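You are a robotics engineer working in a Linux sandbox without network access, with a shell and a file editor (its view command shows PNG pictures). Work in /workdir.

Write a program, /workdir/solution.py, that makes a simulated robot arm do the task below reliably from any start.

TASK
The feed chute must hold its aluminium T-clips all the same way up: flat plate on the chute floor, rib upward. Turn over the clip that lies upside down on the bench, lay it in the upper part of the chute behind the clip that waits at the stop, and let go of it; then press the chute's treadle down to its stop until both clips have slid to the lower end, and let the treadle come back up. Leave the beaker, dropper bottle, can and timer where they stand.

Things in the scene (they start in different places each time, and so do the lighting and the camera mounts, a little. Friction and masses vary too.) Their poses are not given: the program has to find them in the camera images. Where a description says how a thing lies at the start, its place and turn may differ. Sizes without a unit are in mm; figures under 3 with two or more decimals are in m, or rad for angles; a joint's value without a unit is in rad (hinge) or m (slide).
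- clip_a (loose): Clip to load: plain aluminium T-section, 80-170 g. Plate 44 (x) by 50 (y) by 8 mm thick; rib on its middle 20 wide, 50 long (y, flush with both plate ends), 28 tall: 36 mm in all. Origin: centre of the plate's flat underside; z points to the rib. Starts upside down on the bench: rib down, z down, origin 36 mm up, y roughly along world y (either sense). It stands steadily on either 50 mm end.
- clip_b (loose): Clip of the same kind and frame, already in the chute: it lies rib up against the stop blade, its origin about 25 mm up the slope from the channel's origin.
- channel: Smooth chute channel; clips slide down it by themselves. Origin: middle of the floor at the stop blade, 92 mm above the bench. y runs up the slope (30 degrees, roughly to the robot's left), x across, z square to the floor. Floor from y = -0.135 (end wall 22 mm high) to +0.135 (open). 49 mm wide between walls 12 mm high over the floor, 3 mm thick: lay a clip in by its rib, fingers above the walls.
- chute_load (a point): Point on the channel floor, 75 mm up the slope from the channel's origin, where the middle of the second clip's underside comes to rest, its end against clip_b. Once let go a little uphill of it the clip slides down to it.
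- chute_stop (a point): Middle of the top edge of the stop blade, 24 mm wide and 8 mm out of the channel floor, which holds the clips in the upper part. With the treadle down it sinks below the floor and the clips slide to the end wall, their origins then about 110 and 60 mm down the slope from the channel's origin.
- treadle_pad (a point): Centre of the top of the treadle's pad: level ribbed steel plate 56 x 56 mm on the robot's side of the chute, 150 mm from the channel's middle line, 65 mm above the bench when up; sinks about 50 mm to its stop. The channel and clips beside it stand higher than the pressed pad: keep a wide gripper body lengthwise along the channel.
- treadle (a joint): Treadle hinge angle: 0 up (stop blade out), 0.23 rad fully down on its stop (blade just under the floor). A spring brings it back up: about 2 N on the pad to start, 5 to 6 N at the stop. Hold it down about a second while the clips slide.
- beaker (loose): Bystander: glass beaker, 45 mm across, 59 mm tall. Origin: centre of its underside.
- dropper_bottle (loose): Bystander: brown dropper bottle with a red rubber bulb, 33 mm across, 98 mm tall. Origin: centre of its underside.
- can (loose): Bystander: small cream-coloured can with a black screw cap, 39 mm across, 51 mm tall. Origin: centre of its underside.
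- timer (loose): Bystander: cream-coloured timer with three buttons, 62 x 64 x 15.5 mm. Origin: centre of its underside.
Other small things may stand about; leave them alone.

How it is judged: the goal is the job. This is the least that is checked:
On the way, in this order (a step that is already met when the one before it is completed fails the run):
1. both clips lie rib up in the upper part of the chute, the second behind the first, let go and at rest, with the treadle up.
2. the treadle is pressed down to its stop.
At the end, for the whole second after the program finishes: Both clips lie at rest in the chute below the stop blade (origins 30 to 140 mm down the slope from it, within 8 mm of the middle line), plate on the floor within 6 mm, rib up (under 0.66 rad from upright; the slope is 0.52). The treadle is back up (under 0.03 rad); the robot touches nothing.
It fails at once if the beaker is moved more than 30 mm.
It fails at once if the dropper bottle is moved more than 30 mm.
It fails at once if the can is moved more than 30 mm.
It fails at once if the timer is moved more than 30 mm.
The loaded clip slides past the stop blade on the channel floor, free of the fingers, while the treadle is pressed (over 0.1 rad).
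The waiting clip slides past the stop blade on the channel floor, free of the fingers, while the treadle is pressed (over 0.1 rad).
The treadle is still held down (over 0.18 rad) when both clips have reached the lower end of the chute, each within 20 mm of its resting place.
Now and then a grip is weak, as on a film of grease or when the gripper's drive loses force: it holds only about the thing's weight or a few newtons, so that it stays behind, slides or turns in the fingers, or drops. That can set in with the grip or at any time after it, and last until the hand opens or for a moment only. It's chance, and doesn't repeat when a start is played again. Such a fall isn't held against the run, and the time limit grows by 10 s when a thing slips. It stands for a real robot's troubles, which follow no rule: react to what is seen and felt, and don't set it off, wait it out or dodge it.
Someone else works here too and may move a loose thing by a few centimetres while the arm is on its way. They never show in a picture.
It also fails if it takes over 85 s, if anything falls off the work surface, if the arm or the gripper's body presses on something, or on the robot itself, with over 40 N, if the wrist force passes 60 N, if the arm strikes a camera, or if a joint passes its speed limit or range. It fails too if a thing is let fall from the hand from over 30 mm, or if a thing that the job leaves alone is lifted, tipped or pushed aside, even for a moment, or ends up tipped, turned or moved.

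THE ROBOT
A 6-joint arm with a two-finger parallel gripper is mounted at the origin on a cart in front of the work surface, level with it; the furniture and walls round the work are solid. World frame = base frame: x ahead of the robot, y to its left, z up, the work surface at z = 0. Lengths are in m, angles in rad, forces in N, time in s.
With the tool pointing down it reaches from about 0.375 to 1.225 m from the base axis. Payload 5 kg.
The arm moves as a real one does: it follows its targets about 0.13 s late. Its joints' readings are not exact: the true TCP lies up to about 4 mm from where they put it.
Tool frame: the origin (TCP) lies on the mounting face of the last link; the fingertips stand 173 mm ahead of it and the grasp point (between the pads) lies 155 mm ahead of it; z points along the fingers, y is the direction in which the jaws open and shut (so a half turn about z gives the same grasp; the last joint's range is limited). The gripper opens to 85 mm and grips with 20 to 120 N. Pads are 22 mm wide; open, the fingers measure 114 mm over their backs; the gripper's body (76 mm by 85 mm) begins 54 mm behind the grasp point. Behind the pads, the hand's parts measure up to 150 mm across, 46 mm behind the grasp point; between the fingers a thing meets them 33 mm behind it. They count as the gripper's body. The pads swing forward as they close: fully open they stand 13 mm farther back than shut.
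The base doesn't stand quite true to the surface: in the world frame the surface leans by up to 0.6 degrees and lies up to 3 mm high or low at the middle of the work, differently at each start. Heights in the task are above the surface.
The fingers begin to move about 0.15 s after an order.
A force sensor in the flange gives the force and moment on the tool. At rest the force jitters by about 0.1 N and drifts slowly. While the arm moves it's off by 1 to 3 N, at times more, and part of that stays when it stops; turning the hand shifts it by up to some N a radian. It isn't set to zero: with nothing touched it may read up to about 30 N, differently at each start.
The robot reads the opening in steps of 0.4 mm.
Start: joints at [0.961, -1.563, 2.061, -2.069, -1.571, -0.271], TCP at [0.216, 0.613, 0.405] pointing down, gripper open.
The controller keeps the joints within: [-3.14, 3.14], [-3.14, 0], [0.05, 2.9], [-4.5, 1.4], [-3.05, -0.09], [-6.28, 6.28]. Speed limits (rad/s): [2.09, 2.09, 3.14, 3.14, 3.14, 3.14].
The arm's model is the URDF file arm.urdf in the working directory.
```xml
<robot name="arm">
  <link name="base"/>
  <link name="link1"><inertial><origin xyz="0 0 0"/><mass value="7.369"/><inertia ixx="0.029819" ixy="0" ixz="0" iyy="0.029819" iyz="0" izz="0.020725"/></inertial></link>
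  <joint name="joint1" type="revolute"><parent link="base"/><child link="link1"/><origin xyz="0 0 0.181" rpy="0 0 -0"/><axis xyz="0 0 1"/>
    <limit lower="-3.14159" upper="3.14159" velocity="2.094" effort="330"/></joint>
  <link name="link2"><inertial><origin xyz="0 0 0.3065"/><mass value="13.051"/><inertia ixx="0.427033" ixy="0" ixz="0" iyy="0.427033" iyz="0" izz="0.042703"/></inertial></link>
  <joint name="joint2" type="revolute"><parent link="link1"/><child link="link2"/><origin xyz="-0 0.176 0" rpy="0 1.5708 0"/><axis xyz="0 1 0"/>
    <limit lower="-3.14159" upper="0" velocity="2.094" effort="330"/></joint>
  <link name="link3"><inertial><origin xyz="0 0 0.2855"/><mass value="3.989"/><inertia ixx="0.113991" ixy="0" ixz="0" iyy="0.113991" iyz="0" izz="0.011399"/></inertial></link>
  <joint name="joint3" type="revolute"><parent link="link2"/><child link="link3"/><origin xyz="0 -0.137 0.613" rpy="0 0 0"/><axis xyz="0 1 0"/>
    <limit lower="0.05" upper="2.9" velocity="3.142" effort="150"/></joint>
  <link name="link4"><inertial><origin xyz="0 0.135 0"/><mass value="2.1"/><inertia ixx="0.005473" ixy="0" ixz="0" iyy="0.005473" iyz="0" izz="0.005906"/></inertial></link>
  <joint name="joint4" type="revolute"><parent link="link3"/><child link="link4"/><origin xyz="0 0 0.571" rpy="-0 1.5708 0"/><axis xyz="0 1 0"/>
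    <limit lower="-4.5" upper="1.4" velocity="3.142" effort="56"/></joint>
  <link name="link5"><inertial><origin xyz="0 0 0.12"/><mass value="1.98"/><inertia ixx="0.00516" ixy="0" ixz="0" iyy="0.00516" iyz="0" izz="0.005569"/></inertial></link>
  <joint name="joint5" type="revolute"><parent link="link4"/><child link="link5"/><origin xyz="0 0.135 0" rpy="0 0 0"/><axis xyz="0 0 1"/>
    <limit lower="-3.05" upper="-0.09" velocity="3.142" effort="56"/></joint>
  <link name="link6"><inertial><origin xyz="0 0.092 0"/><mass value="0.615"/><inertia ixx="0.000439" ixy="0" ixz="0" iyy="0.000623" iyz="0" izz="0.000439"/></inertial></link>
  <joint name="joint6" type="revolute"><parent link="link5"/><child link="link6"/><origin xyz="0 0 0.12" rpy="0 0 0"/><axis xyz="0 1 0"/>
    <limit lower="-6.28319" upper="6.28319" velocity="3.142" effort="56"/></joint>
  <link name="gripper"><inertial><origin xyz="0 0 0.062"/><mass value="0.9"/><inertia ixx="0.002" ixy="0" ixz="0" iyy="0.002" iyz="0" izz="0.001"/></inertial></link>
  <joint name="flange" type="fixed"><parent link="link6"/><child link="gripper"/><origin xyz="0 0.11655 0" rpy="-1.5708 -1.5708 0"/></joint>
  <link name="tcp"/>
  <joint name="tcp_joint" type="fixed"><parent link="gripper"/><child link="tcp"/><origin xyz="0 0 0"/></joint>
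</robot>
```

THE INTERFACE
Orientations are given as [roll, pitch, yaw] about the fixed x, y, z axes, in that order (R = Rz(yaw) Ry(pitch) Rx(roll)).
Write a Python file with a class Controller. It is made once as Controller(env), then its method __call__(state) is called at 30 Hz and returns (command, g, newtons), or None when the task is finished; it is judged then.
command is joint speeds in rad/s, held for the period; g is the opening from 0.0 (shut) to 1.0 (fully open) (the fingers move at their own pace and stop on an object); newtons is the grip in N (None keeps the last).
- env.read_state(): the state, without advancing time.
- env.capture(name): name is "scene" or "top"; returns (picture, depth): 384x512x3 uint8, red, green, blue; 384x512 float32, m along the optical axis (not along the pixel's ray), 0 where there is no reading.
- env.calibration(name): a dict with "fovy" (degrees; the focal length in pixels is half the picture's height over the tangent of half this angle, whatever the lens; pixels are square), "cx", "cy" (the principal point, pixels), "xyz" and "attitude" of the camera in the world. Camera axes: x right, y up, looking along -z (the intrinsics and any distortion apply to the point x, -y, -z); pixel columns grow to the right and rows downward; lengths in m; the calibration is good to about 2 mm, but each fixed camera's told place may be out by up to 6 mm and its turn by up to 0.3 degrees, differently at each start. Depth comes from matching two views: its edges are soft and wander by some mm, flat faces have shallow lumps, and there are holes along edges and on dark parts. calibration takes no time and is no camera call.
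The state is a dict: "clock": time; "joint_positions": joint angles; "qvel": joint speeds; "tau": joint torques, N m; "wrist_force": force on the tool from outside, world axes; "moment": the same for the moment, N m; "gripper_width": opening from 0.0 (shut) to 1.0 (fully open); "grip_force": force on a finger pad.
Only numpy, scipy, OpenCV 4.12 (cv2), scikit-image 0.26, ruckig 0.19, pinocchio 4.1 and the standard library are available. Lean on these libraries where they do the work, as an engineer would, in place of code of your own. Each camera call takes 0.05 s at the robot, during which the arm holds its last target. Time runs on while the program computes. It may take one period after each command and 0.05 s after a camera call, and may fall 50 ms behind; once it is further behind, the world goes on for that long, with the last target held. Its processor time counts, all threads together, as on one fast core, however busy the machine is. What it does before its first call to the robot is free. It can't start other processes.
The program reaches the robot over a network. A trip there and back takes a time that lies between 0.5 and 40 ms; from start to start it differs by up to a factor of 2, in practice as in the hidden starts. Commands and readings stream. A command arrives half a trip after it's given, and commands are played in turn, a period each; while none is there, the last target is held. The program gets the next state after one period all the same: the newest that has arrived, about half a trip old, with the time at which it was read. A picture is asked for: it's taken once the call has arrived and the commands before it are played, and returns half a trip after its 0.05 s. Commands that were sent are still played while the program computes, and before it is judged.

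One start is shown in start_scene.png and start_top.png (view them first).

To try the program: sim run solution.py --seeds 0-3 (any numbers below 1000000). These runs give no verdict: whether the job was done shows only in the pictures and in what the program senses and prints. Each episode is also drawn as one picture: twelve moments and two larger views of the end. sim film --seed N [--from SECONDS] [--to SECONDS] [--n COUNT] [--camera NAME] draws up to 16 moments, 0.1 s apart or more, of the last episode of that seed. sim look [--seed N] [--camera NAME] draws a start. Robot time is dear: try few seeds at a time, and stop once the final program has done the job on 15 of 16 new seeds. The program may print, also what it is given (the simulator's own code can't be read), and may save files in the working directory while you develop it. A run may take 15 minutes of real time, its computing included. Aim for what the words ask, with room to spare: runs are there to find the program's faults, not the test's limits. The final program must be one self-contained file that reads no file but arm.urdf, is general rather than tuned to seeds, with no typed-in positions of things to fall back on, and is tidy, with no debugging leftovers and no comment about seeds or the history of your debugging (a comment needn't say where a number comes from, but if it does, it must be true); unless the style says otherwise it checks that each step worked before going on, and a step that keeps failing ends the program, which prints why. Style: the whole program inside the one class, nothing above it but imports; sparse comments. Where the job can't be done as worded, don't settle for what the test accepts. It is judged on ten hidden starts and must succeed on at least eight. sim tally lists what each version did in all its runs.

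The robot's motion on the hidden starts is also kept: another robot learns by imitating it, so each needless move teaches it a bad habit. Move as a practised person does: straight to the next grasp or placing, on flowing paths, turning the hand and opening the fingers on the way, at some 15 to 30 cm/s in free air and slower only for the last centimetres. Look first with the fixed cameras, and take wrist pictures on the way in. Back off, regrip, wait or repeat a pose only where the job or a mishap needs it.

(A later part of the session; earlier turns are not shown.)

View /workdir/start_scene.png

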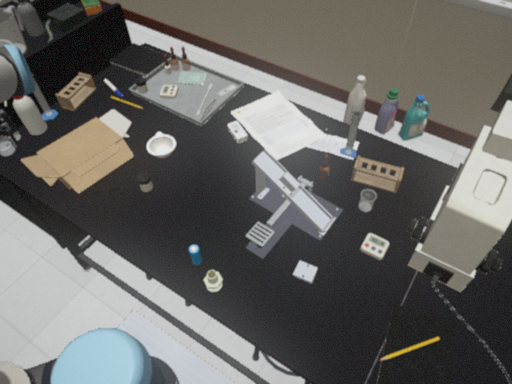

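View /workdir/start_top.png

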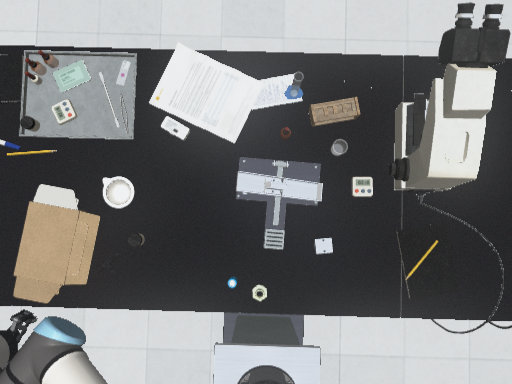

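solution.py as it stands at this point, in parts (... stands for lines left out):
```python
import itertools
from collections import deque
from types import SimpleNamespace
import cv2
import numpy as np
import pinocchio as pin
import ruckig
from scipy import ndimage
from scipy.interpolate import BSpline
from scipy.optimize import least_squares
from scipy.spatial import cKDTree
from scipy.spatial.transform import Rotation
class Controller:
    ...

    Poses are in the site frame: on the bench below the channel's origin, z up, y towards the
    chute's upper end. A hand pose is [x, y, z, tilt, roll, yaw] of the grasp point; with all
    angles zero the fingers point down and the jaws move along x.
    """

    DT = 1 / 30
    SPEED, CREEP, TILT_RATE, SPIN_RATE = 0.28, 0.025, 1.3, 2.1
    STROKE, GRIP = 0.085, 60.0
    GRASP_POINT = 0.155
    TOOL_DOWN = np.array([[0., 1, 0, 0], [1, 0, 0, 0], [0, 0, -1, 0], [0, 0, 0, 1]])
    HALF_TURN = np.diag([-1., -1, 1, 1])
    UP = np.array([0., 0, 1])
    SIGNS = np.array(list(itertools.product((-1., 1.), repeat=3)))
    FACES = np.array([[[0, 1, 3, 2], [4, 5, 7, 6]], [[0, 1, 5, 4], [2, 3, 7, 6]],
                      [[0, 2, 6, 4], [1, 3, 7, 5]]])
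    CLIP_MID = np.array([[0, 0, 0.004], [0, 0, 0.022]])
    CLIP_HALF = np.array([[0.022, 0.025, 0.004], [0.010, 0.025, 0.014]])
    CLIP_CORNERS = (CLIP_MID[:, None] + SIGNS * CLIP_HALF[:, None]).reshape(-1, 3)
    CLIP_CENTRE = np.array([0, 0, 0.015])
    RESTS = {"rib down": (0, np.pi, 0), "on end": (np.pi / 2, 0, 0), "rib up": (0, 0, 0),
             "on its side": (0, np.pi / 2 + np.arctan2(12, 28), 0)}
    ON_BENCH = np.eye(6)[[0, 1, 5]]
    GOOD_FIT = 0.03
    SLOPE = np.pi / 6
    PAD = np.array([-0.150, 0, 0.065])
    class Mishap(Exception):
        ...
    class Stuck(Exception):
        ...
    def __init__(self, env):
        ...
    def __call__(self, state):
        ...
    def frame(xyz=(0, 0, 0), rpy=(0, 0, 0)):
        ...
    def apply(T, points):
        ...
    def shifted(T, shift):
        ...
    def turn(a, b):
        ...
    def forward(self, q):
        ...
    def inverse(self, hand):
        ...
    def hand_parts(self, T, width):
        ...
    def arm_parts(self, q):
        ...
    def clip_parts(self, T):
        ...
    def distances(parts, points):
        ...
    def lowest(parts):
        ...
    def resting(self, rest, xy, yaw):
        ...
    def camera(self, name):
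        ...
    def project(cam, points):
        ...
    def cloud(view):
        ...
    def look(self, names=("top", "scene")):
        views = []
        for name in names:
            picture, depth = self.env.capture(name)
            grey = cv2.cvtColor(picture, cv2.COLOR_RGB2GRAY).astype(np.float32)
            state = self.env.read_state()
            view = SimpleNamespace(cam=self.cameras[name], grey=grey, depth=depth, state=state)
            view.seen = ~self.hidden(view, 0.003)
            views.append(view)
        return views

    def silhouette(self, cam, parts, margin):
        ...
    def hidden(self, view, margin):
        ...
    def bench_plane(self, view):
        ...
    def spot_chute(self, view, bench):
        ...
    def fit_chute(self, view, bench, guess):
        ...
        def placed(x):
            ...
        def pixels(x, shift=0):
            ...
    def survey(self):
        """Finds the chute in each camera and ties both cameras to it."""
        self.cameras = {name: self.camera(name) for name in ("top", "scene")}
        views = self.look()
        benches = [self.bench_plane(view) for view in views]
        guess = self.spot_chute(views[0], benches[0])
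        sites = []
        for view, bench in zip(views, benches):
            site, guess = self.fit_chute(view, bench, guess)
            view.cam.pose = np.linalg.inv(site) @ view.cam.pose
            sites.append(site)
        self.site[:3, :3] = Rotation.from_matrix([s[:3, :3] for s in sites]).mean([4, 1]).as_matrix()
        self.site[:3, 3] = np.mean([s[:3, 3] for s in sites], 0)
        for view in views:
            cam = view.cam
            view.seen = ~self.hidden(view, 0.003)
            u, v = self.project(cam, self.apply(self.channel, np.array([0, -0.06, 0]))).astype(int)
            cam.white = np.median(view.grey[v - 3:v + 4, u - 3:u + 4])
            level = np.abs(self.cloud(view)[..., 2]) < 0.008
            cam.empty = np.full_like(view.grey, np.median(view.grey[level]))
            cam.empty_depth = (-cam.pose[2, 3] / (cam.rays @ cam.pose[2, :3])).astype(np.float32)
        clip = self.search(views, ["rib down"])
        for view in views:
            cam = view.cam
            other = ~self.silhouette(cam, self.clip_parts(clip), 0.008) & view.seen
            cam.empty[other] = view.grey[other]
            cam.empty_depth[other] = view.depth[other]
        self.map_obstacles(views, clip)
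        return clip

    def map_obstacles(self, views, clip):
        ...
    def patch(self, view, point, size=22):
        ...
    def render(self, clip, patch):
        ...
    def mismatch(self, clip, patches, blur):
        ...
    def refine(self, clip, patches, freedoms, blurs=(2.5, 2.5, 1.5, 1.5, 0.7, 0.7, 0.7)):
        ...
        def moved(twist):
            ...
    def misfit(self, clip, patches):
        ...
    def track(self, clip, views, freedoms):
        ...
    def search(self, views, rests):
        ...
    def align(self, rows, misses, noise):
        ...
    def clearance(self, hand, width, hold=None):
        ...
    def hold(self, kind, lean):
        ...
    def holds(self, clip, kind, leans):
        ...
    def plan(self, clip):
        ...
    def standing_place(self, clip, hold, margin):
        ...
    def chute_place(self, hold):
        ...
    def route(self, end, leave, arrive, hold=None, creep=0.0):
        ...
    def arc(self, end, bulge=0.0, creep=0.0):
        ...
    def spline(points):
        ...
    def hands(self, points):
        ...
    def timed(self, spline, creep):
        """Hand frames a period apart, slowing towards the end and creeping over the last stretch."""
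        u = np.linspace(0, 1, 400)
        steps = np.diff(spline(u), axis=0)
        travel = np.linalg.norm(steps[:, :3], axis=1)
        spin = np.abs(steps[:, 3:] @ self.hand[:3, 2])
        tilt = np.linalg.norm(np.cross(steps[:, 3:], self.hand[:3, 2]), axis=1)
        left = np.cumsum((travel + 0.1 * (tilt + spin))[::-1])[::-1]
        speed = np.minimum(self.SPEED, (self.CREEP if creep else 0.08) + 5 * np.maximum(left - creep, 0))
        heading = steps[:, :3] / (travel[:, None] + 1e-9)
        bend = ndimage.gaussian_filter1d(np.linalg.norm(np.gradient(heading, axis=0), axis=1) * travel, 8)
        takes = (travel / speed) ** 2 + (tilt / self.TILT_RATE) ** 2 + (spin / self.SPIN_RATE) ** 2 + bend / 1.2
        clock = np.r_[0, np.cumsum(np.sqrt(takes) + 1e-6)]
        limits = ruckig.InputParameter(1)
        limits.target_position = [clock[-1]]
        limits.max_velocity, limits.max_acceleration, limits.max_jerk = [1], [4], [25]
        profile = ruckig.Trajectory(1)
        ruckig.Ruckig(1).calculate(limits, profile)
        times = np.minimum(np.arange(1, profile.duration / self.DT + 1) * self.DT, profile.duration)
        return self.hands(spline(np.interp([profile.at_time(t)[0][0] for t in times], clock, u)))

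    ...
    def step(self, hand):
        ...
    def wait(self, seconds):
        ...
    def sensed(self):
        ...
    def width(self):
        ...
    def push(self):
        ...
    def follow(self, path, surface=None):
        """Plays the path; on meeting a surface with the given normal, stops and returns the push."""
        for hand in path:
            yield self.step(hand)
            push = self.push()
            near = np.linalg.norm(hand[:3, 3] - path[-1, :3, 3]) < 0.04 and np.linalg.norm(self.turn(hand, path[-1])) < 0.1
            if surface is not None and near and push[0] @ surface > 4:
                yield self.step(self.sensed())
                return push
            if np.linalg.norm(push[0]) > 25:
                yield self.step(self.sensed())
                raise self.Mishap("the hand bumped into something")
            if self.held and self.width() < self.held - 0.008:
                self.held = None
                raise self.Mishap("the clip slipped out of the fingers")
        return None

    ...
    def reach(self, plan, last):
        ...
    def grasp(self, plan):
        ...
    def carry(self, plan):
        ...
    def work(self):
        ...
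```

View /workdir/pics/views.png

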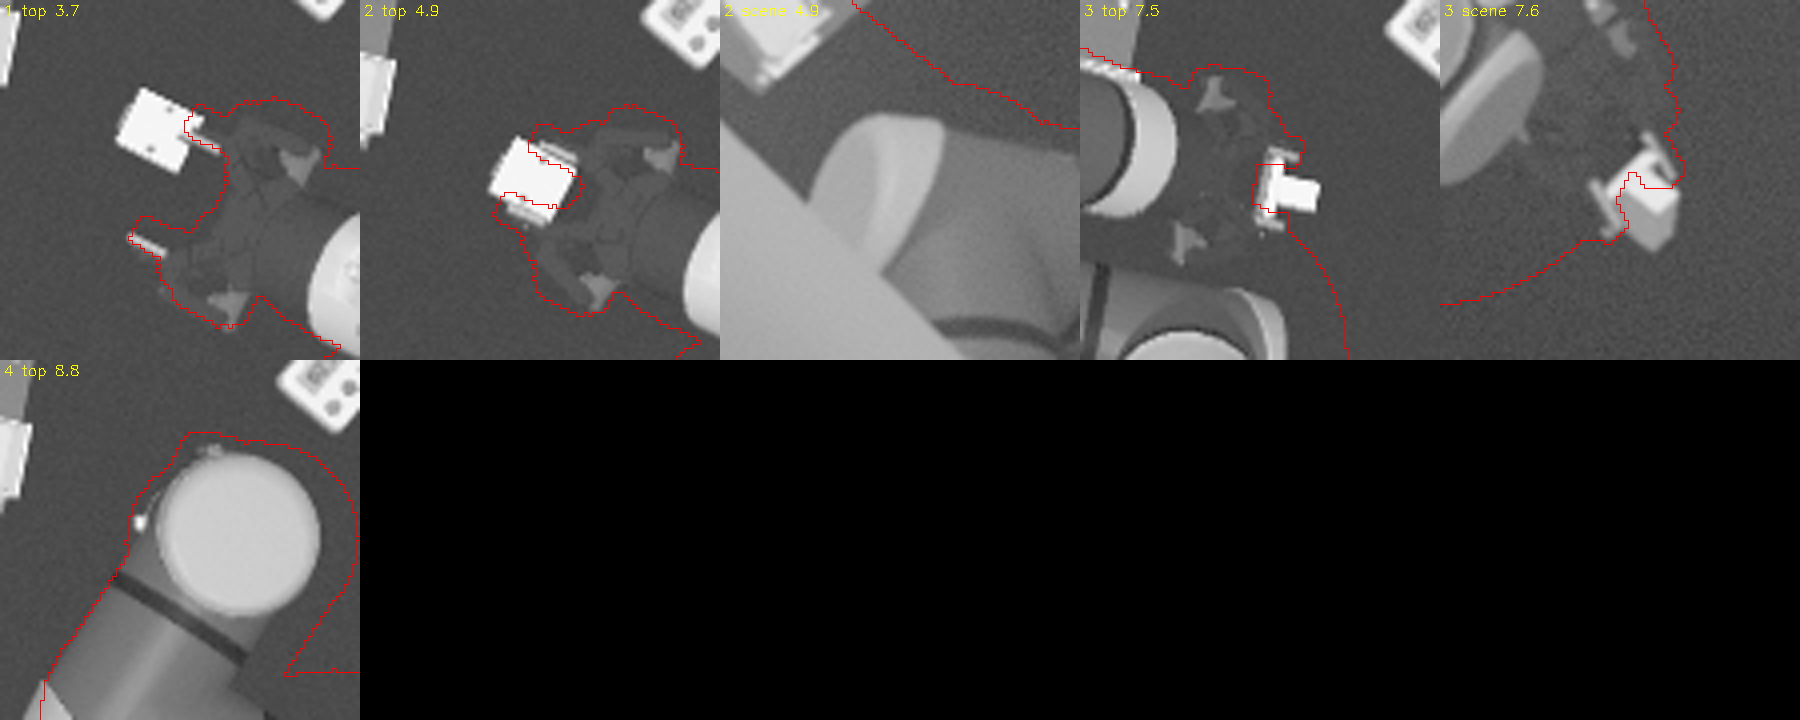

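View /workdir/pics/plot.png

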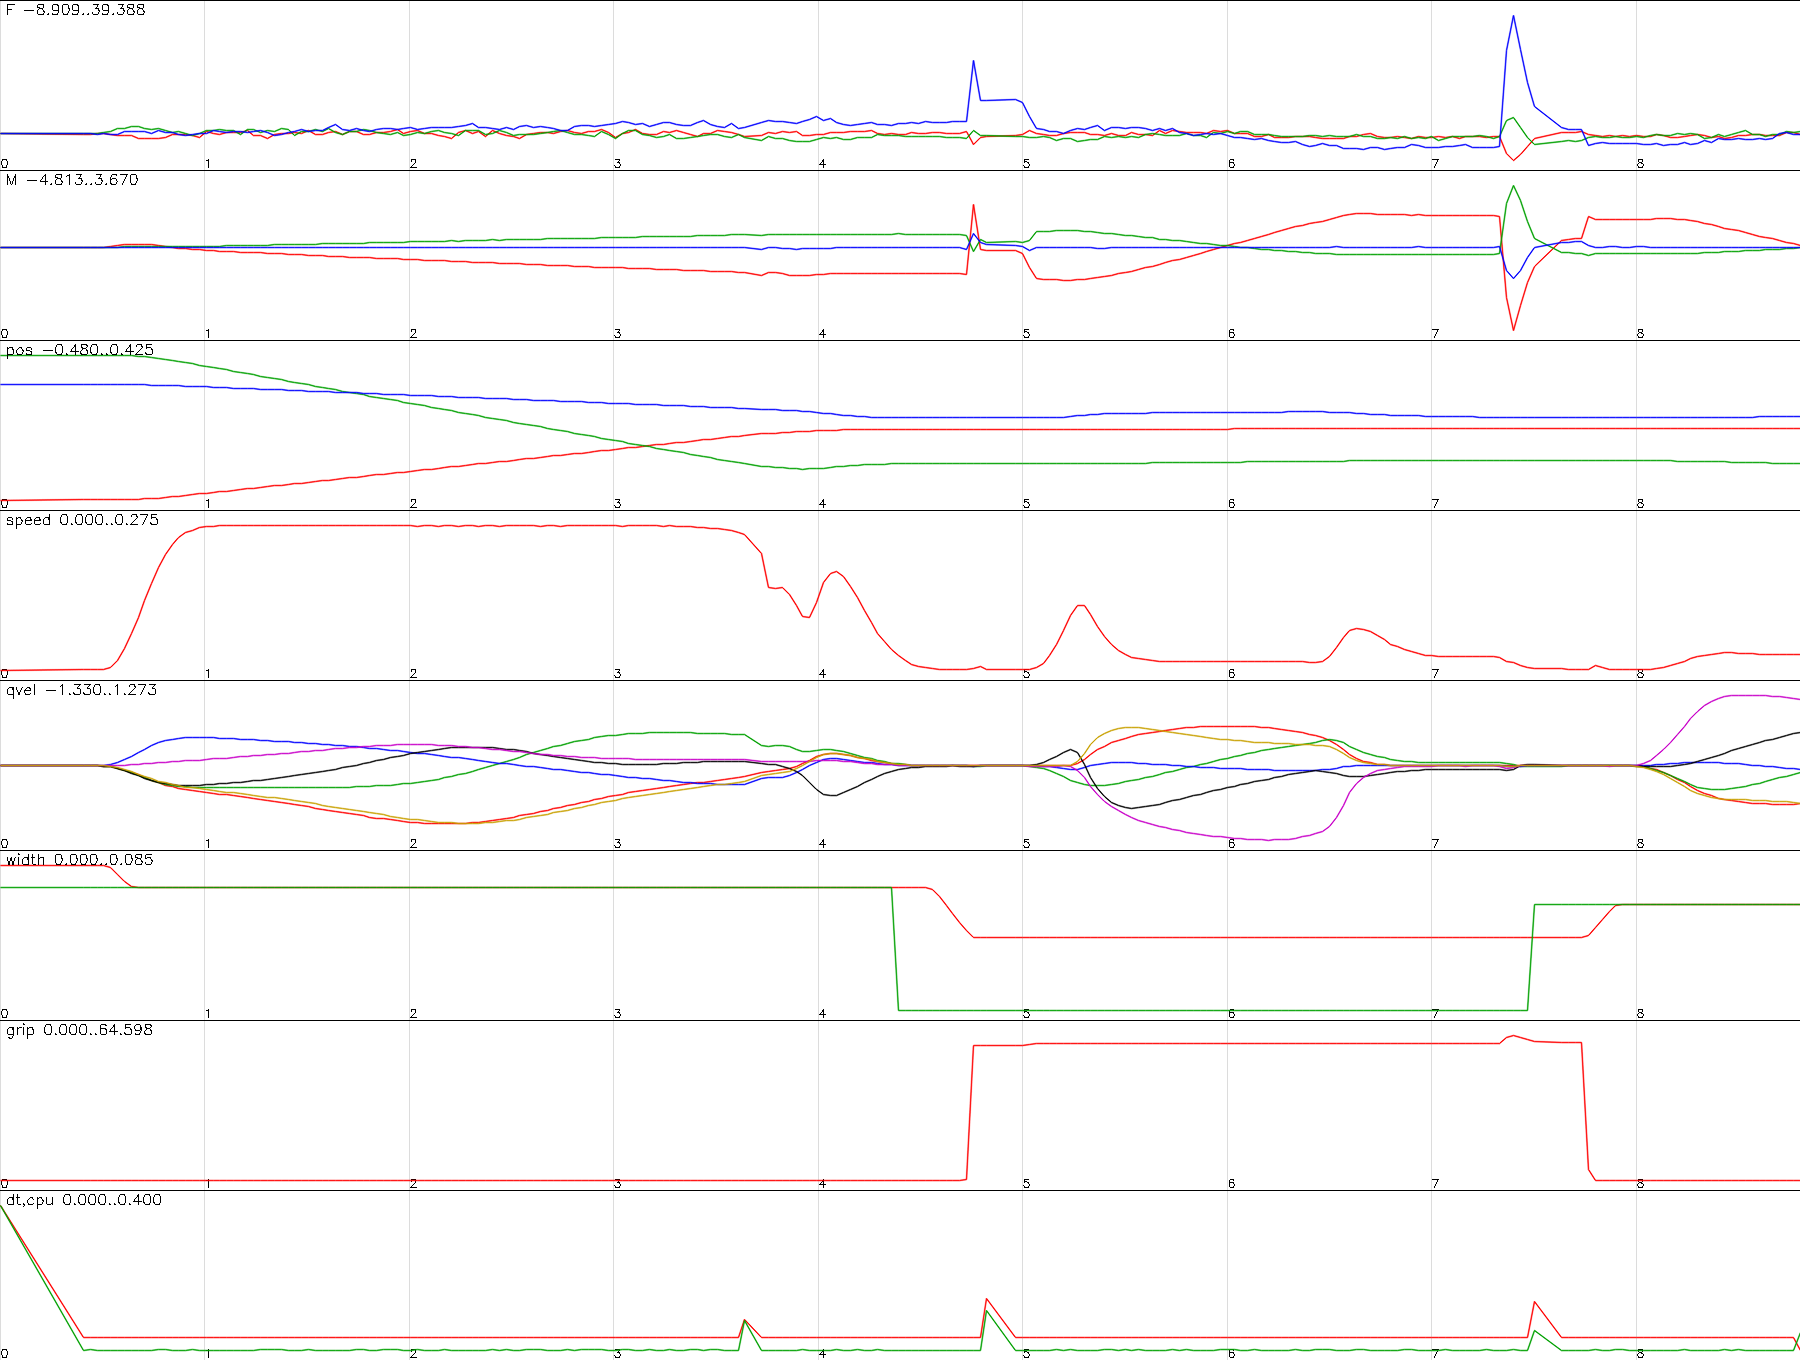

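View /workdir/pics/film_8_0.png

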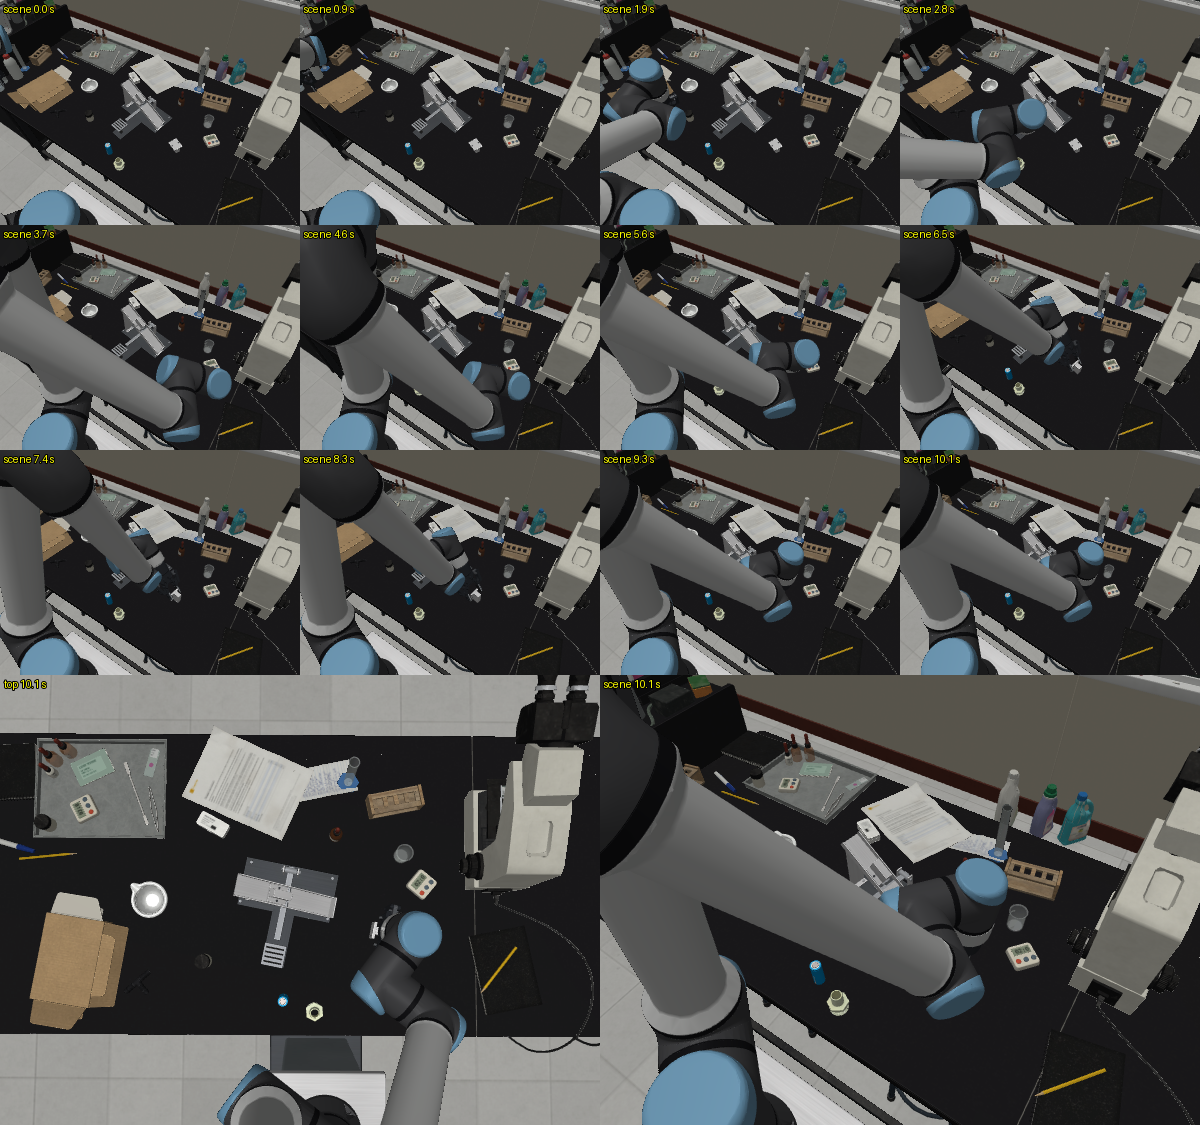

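```bash
cd /workdir; python3 - <<'E'
s=open('solution.py').read()
s=s[:s.index("    # The job")]+'''    def fingers(self, opening):
        self.opening = opening
        yield self.step(self.hand)

    def settled(self):
        for _ in range(30):
            if abs(self.width() - self.opening) < 0.003:
                return
            yield self.step(self.hand)
        raise self.Stuck("the fingers don't open")

    # The job

    def sight_held(self, clip, hold):
        """Finds the gripped clip on the bench and learns from its lying midway between the jaws."""
        views = self.look(["top"])
        hand = self.forward(views[0].state["joint_positions"])
        jaw = hand[:3, 1]
        yaw = np.arcsin(np.cross((clip @ hold)[:3, 1], jaw)[2])
        clip = self.shifted(self.frame(rpy=[0, 0, yaw]) @ self.shifted(clip, -clip[:3, 3]), clip[:3, 3])
        clip, misfit = self.track(clip, views, self.ON_BENCH[:2])
        print("held", self.width(), misfit, yaw, clip[:3, 3])
        if misfit > self.GOOD_FIT:
            return None
        self.align(jaw, jaw @ (hand[:3, 3] - self.apply(clip, self.CLIP_CENTRE)), 0.0006)
        print("aligned", hand[:3, 3] - self.forward(views[0].state["joint_positions"])[:3, 3], np.sqrt(np.diag(self.site_doubt)))
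        return clip

    def reach(self, plan):
        """Brings the fingers round the clip, aiming afresh from a picture taken on the way in."""
        pick = plan.clip @ plan.hold
        self.opening = plan.gape
        path = self.route(pick, np.zeros(3), 0.06 * self.UP - 0.02 * pick[:3, 2])
        cut = np.argmax(np.linalg.norm(path[:, :3, 3] - pick[:3, 3], axis=1) < 0.055)
        yield from self.follow(path[:cut])
        views = self.look(["top"])
        clip, misfit = self.track(plan.clip, views, self.ON_BENCH)
        print("way in", misfit, clip[:3, 3] - plan.clip[:3, 3])
        if misfit > self.GOOD_FIT:
            raise self.Mishap("the clip is no longer where it was")
        plan.clip = clip
        shift, turn = (clip @ plan.hold - pick)[:3, 3], self.turn(pick, clip @ plan.hold)
        path = path[cut:]
        for hand, share in zip(path, np.sin(np.pi / 2 * np.minimum(np.linspace(0.1, 2, len(path)), 1)) ** 2):
            hand[:3, 3] += share * shift
            hand[:3, :3] = pin.exp3(share * turn) @ hand[:3, :3]
        yield from self.follow(path)

    def grasp(self, plan):
        self.opening = 0.0
        for _ in range(45):
            yield self.step(self.hand)
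            if self.state["grip_force"] > self.GRIP / 2:
                break
        yield self.step(self.hand)
        if abs(self.width() - plan.width) > 0.004:
            raise self.Mishap("the fingers didn't close squarely on the clip")
        self.held = plan.width
        clip = self.sight_held(plan.clip, plan.hold)
        plan.picked = self.state["joint_positions"]
        if clip is not None:
            plan.clip = clip
        spot = (np.linalg.inv(plan.clip) @ self.sensed())[:3, 3]
        print("hold", spot - plan.hold[:3, 3])
        plan.hold[1:3, 3] = spot[1:]

    def lower(self, place, normal, hold, early):
        """Carries the clip over and lowers it until it touches; returns how high it stopped."""
        path = self.route(self.shifted(place, -0.012 * normal), 0.03 * self.UP, (0.035 + early) * normal,
                          hold, 0.012 + early)
        push = yield from self.follow(path, normal)
        height = (self.sensed() - place)[:3, 3] @ normal
        print("touched", push, height)
        return height, push

    def stand(self, plan):
        yield from self.lower(plan.goal @ plan.hold, self.UP, plan.hold, 0.008)
        self.held = None
        yield from self.fingers(0.062)
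        placed = self.state["joint_positions"]
        clip = self.sight_held(plan.goal, plan.hold)
        if clip is None:
            raise self.Mishap("the clip didn't come to stand on its end")
        first, second = self.forward(plan.picked), self.forward(placed)
        before, after = (self.apply(np.linalg.inv(hand) @ c, self.CLIP_CENTRE)
                         for hand, c in ((first, plan.clip), (second, clip)))
        self.align((first - second)[:3, [0, 2]].T, (after - before)[[0, 2]], 0.001)
        print("aligned", after - before, second[:3, 3] - self.forward(placed)[:3, 3], np.sqrt(np.diag(self.site_doubt)))
        return clip

    def lay(self, plan):
        goal = self.chute_place(plan.hold)
        height, push = yield from self.lower(goal @ plan.hold, self.channel[:3, 2], plan.hold, 0.014)
        yield from self.wait(0.1)
        self.look()
        if abs(height) > 0.005:
            raise self.Stuck("wall")
        self.held = None
        yield from self.fingers(0.027)
        yield from self.settled()

    def work(self):
        self.q = np.array(self.state["joint_positions"])
        clip = self.survey()
        self.hand = self.forward(self.q)
        plan = self.plan(clip)
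        yield from self.reach(plan)
        yield from self.grasp(plan)
        while not plan.final:
            plan = self.plan((yield from self.stand(plan)))
            yield from self.settled()
            yield from self.follow(self.arc(plan.clip @ plan.hold, 0.006))
            yield from self.grasp(plan)
        yield from self.lay(plan)
        above = self.frame(self.PAD + [0, 0, 0.03], [0, 0, np.pi / 2]) @ self.TOOL_DOWN
        path = self.route(above, -0.04 * self.hand[:3, 2], 0.03 * self.UP)
        yield from self.follow(path[:20])
        self.opening = 0
        yield from self.follow(path[20:])
        self.look()
        push = yield from self.follow(self.arc(self.shifted(above, -0.07 * self.UP), 0, 0.016), self.UP)
        print("touched", push, self.sensed()[:3, 3])
        yield from self.wait(1.0)
        self.look()
        yield from self.follow(self.arc(self.shifted(above, 0.02 * self.UP)))
        self.look()
'''
s=s.replace("0.28, 0.025, 1.3, 2.1","0.28, 0.014, 1.3, 2.1").replace("0.085, 60.0","0.085, 30.0").replace("+ 5 * np.maximum(left","+ 4.5 * np.maximum(left")
s=s.replace("self.hidden(view, 0.003)","self.hidden(view, 0.001)").replace("            view.seen = ~self.hidden(view, 0.001)\n            u, v","            u, v")
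s=s.replace("near = np.linalg.norm(hand[:3, 3] - path[-1, :3, 3]) < 0.04 and np.linalg.norm(self.turn(hand, path[-1])) < 0.1","near = np.linalg.norm(hand[:3, 3] - path[-1, :3, 3]) < 0.04 and np.linalg.norm(self.turn(hand, path[-1])) < 0.2")
open('solution.py','w').write(s)
E
cat solution.py devtail.py > dev.py; sim run dev.py --seeds 0; python3 lg.py -1
```

View /workdir/pics/views.png

View /workdir/pics/plot.png

```text
seed 0: ran (13.4 s, 0.23 s of it while the program computed)
  peaks (forces smoothed over 0.04 s; joint_speed as a share of its limit): {'wrist_N': 14.16, 'joint_speed': 0.48}
  printed:
    data/r_1799218565018242930.pkl
    way in 0.004101055508101745 [-0.0006 -0.0001  0.    ]
    held 0.04310714285714286 0.0025896362327610433 -0.00012372455399380834 [-0.0381 -0.2452  0.036 ]
    aligned [ 0.0017 -0.0005  0.    ] [0.0014 0.0048 0.005 ]
    hold [ 0.      0.0011 -0.0001]
    touched [[-2.4625  1.309  13.4989]
     [-2.4707  0.4485 -0.5177]] 0.0009857916195025532
    held 0.04310714285714286 0.0018639751433102646 -1.5116263318331878e-05 [-0.0374 -0.2376  0.025 ]
    aligned [0.0014 0.0042 0.    ] [0.0006 0.0027 0.005 ]
    aligned [-0.0036 -0.0005 -0.0013] [-0.0001 -0.0009 -0.0025] [0.0004 0.0007 0.0007]
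    held 0.019433548009367682 0.0015963930490350531 -7.827777373813159e-05 [-0.0374 -0.2369  0.025 ]
    aligned [ 0.  0. -0.] [0.0004 0.0007 0.0007]
    hold [0.     0.0001 0.0008]
    touched [[-3.3109 -7.8969 10.1002]
     [-3.3634  0.7842 -0.2871]] 0.03215041059944511
    Traceback (most recent call last):
      File "/workdir/dev.py", line 753, in __call__
        out = super().__call__(state)
      File "/workdir/dev.py", line 69, in __call__
        speeds = next(self.job, None)
      File "/workdir/dev.py", line 717, in work
        yield from self.lay(plan)
      File "/workdir/dev.py", line 700, in lay
        raise self.Stuck("wall")
    program.Controller.Stuck: wall
seed 0 drawn, picture: /workdir/pics/film_9_0.png
1 run
```

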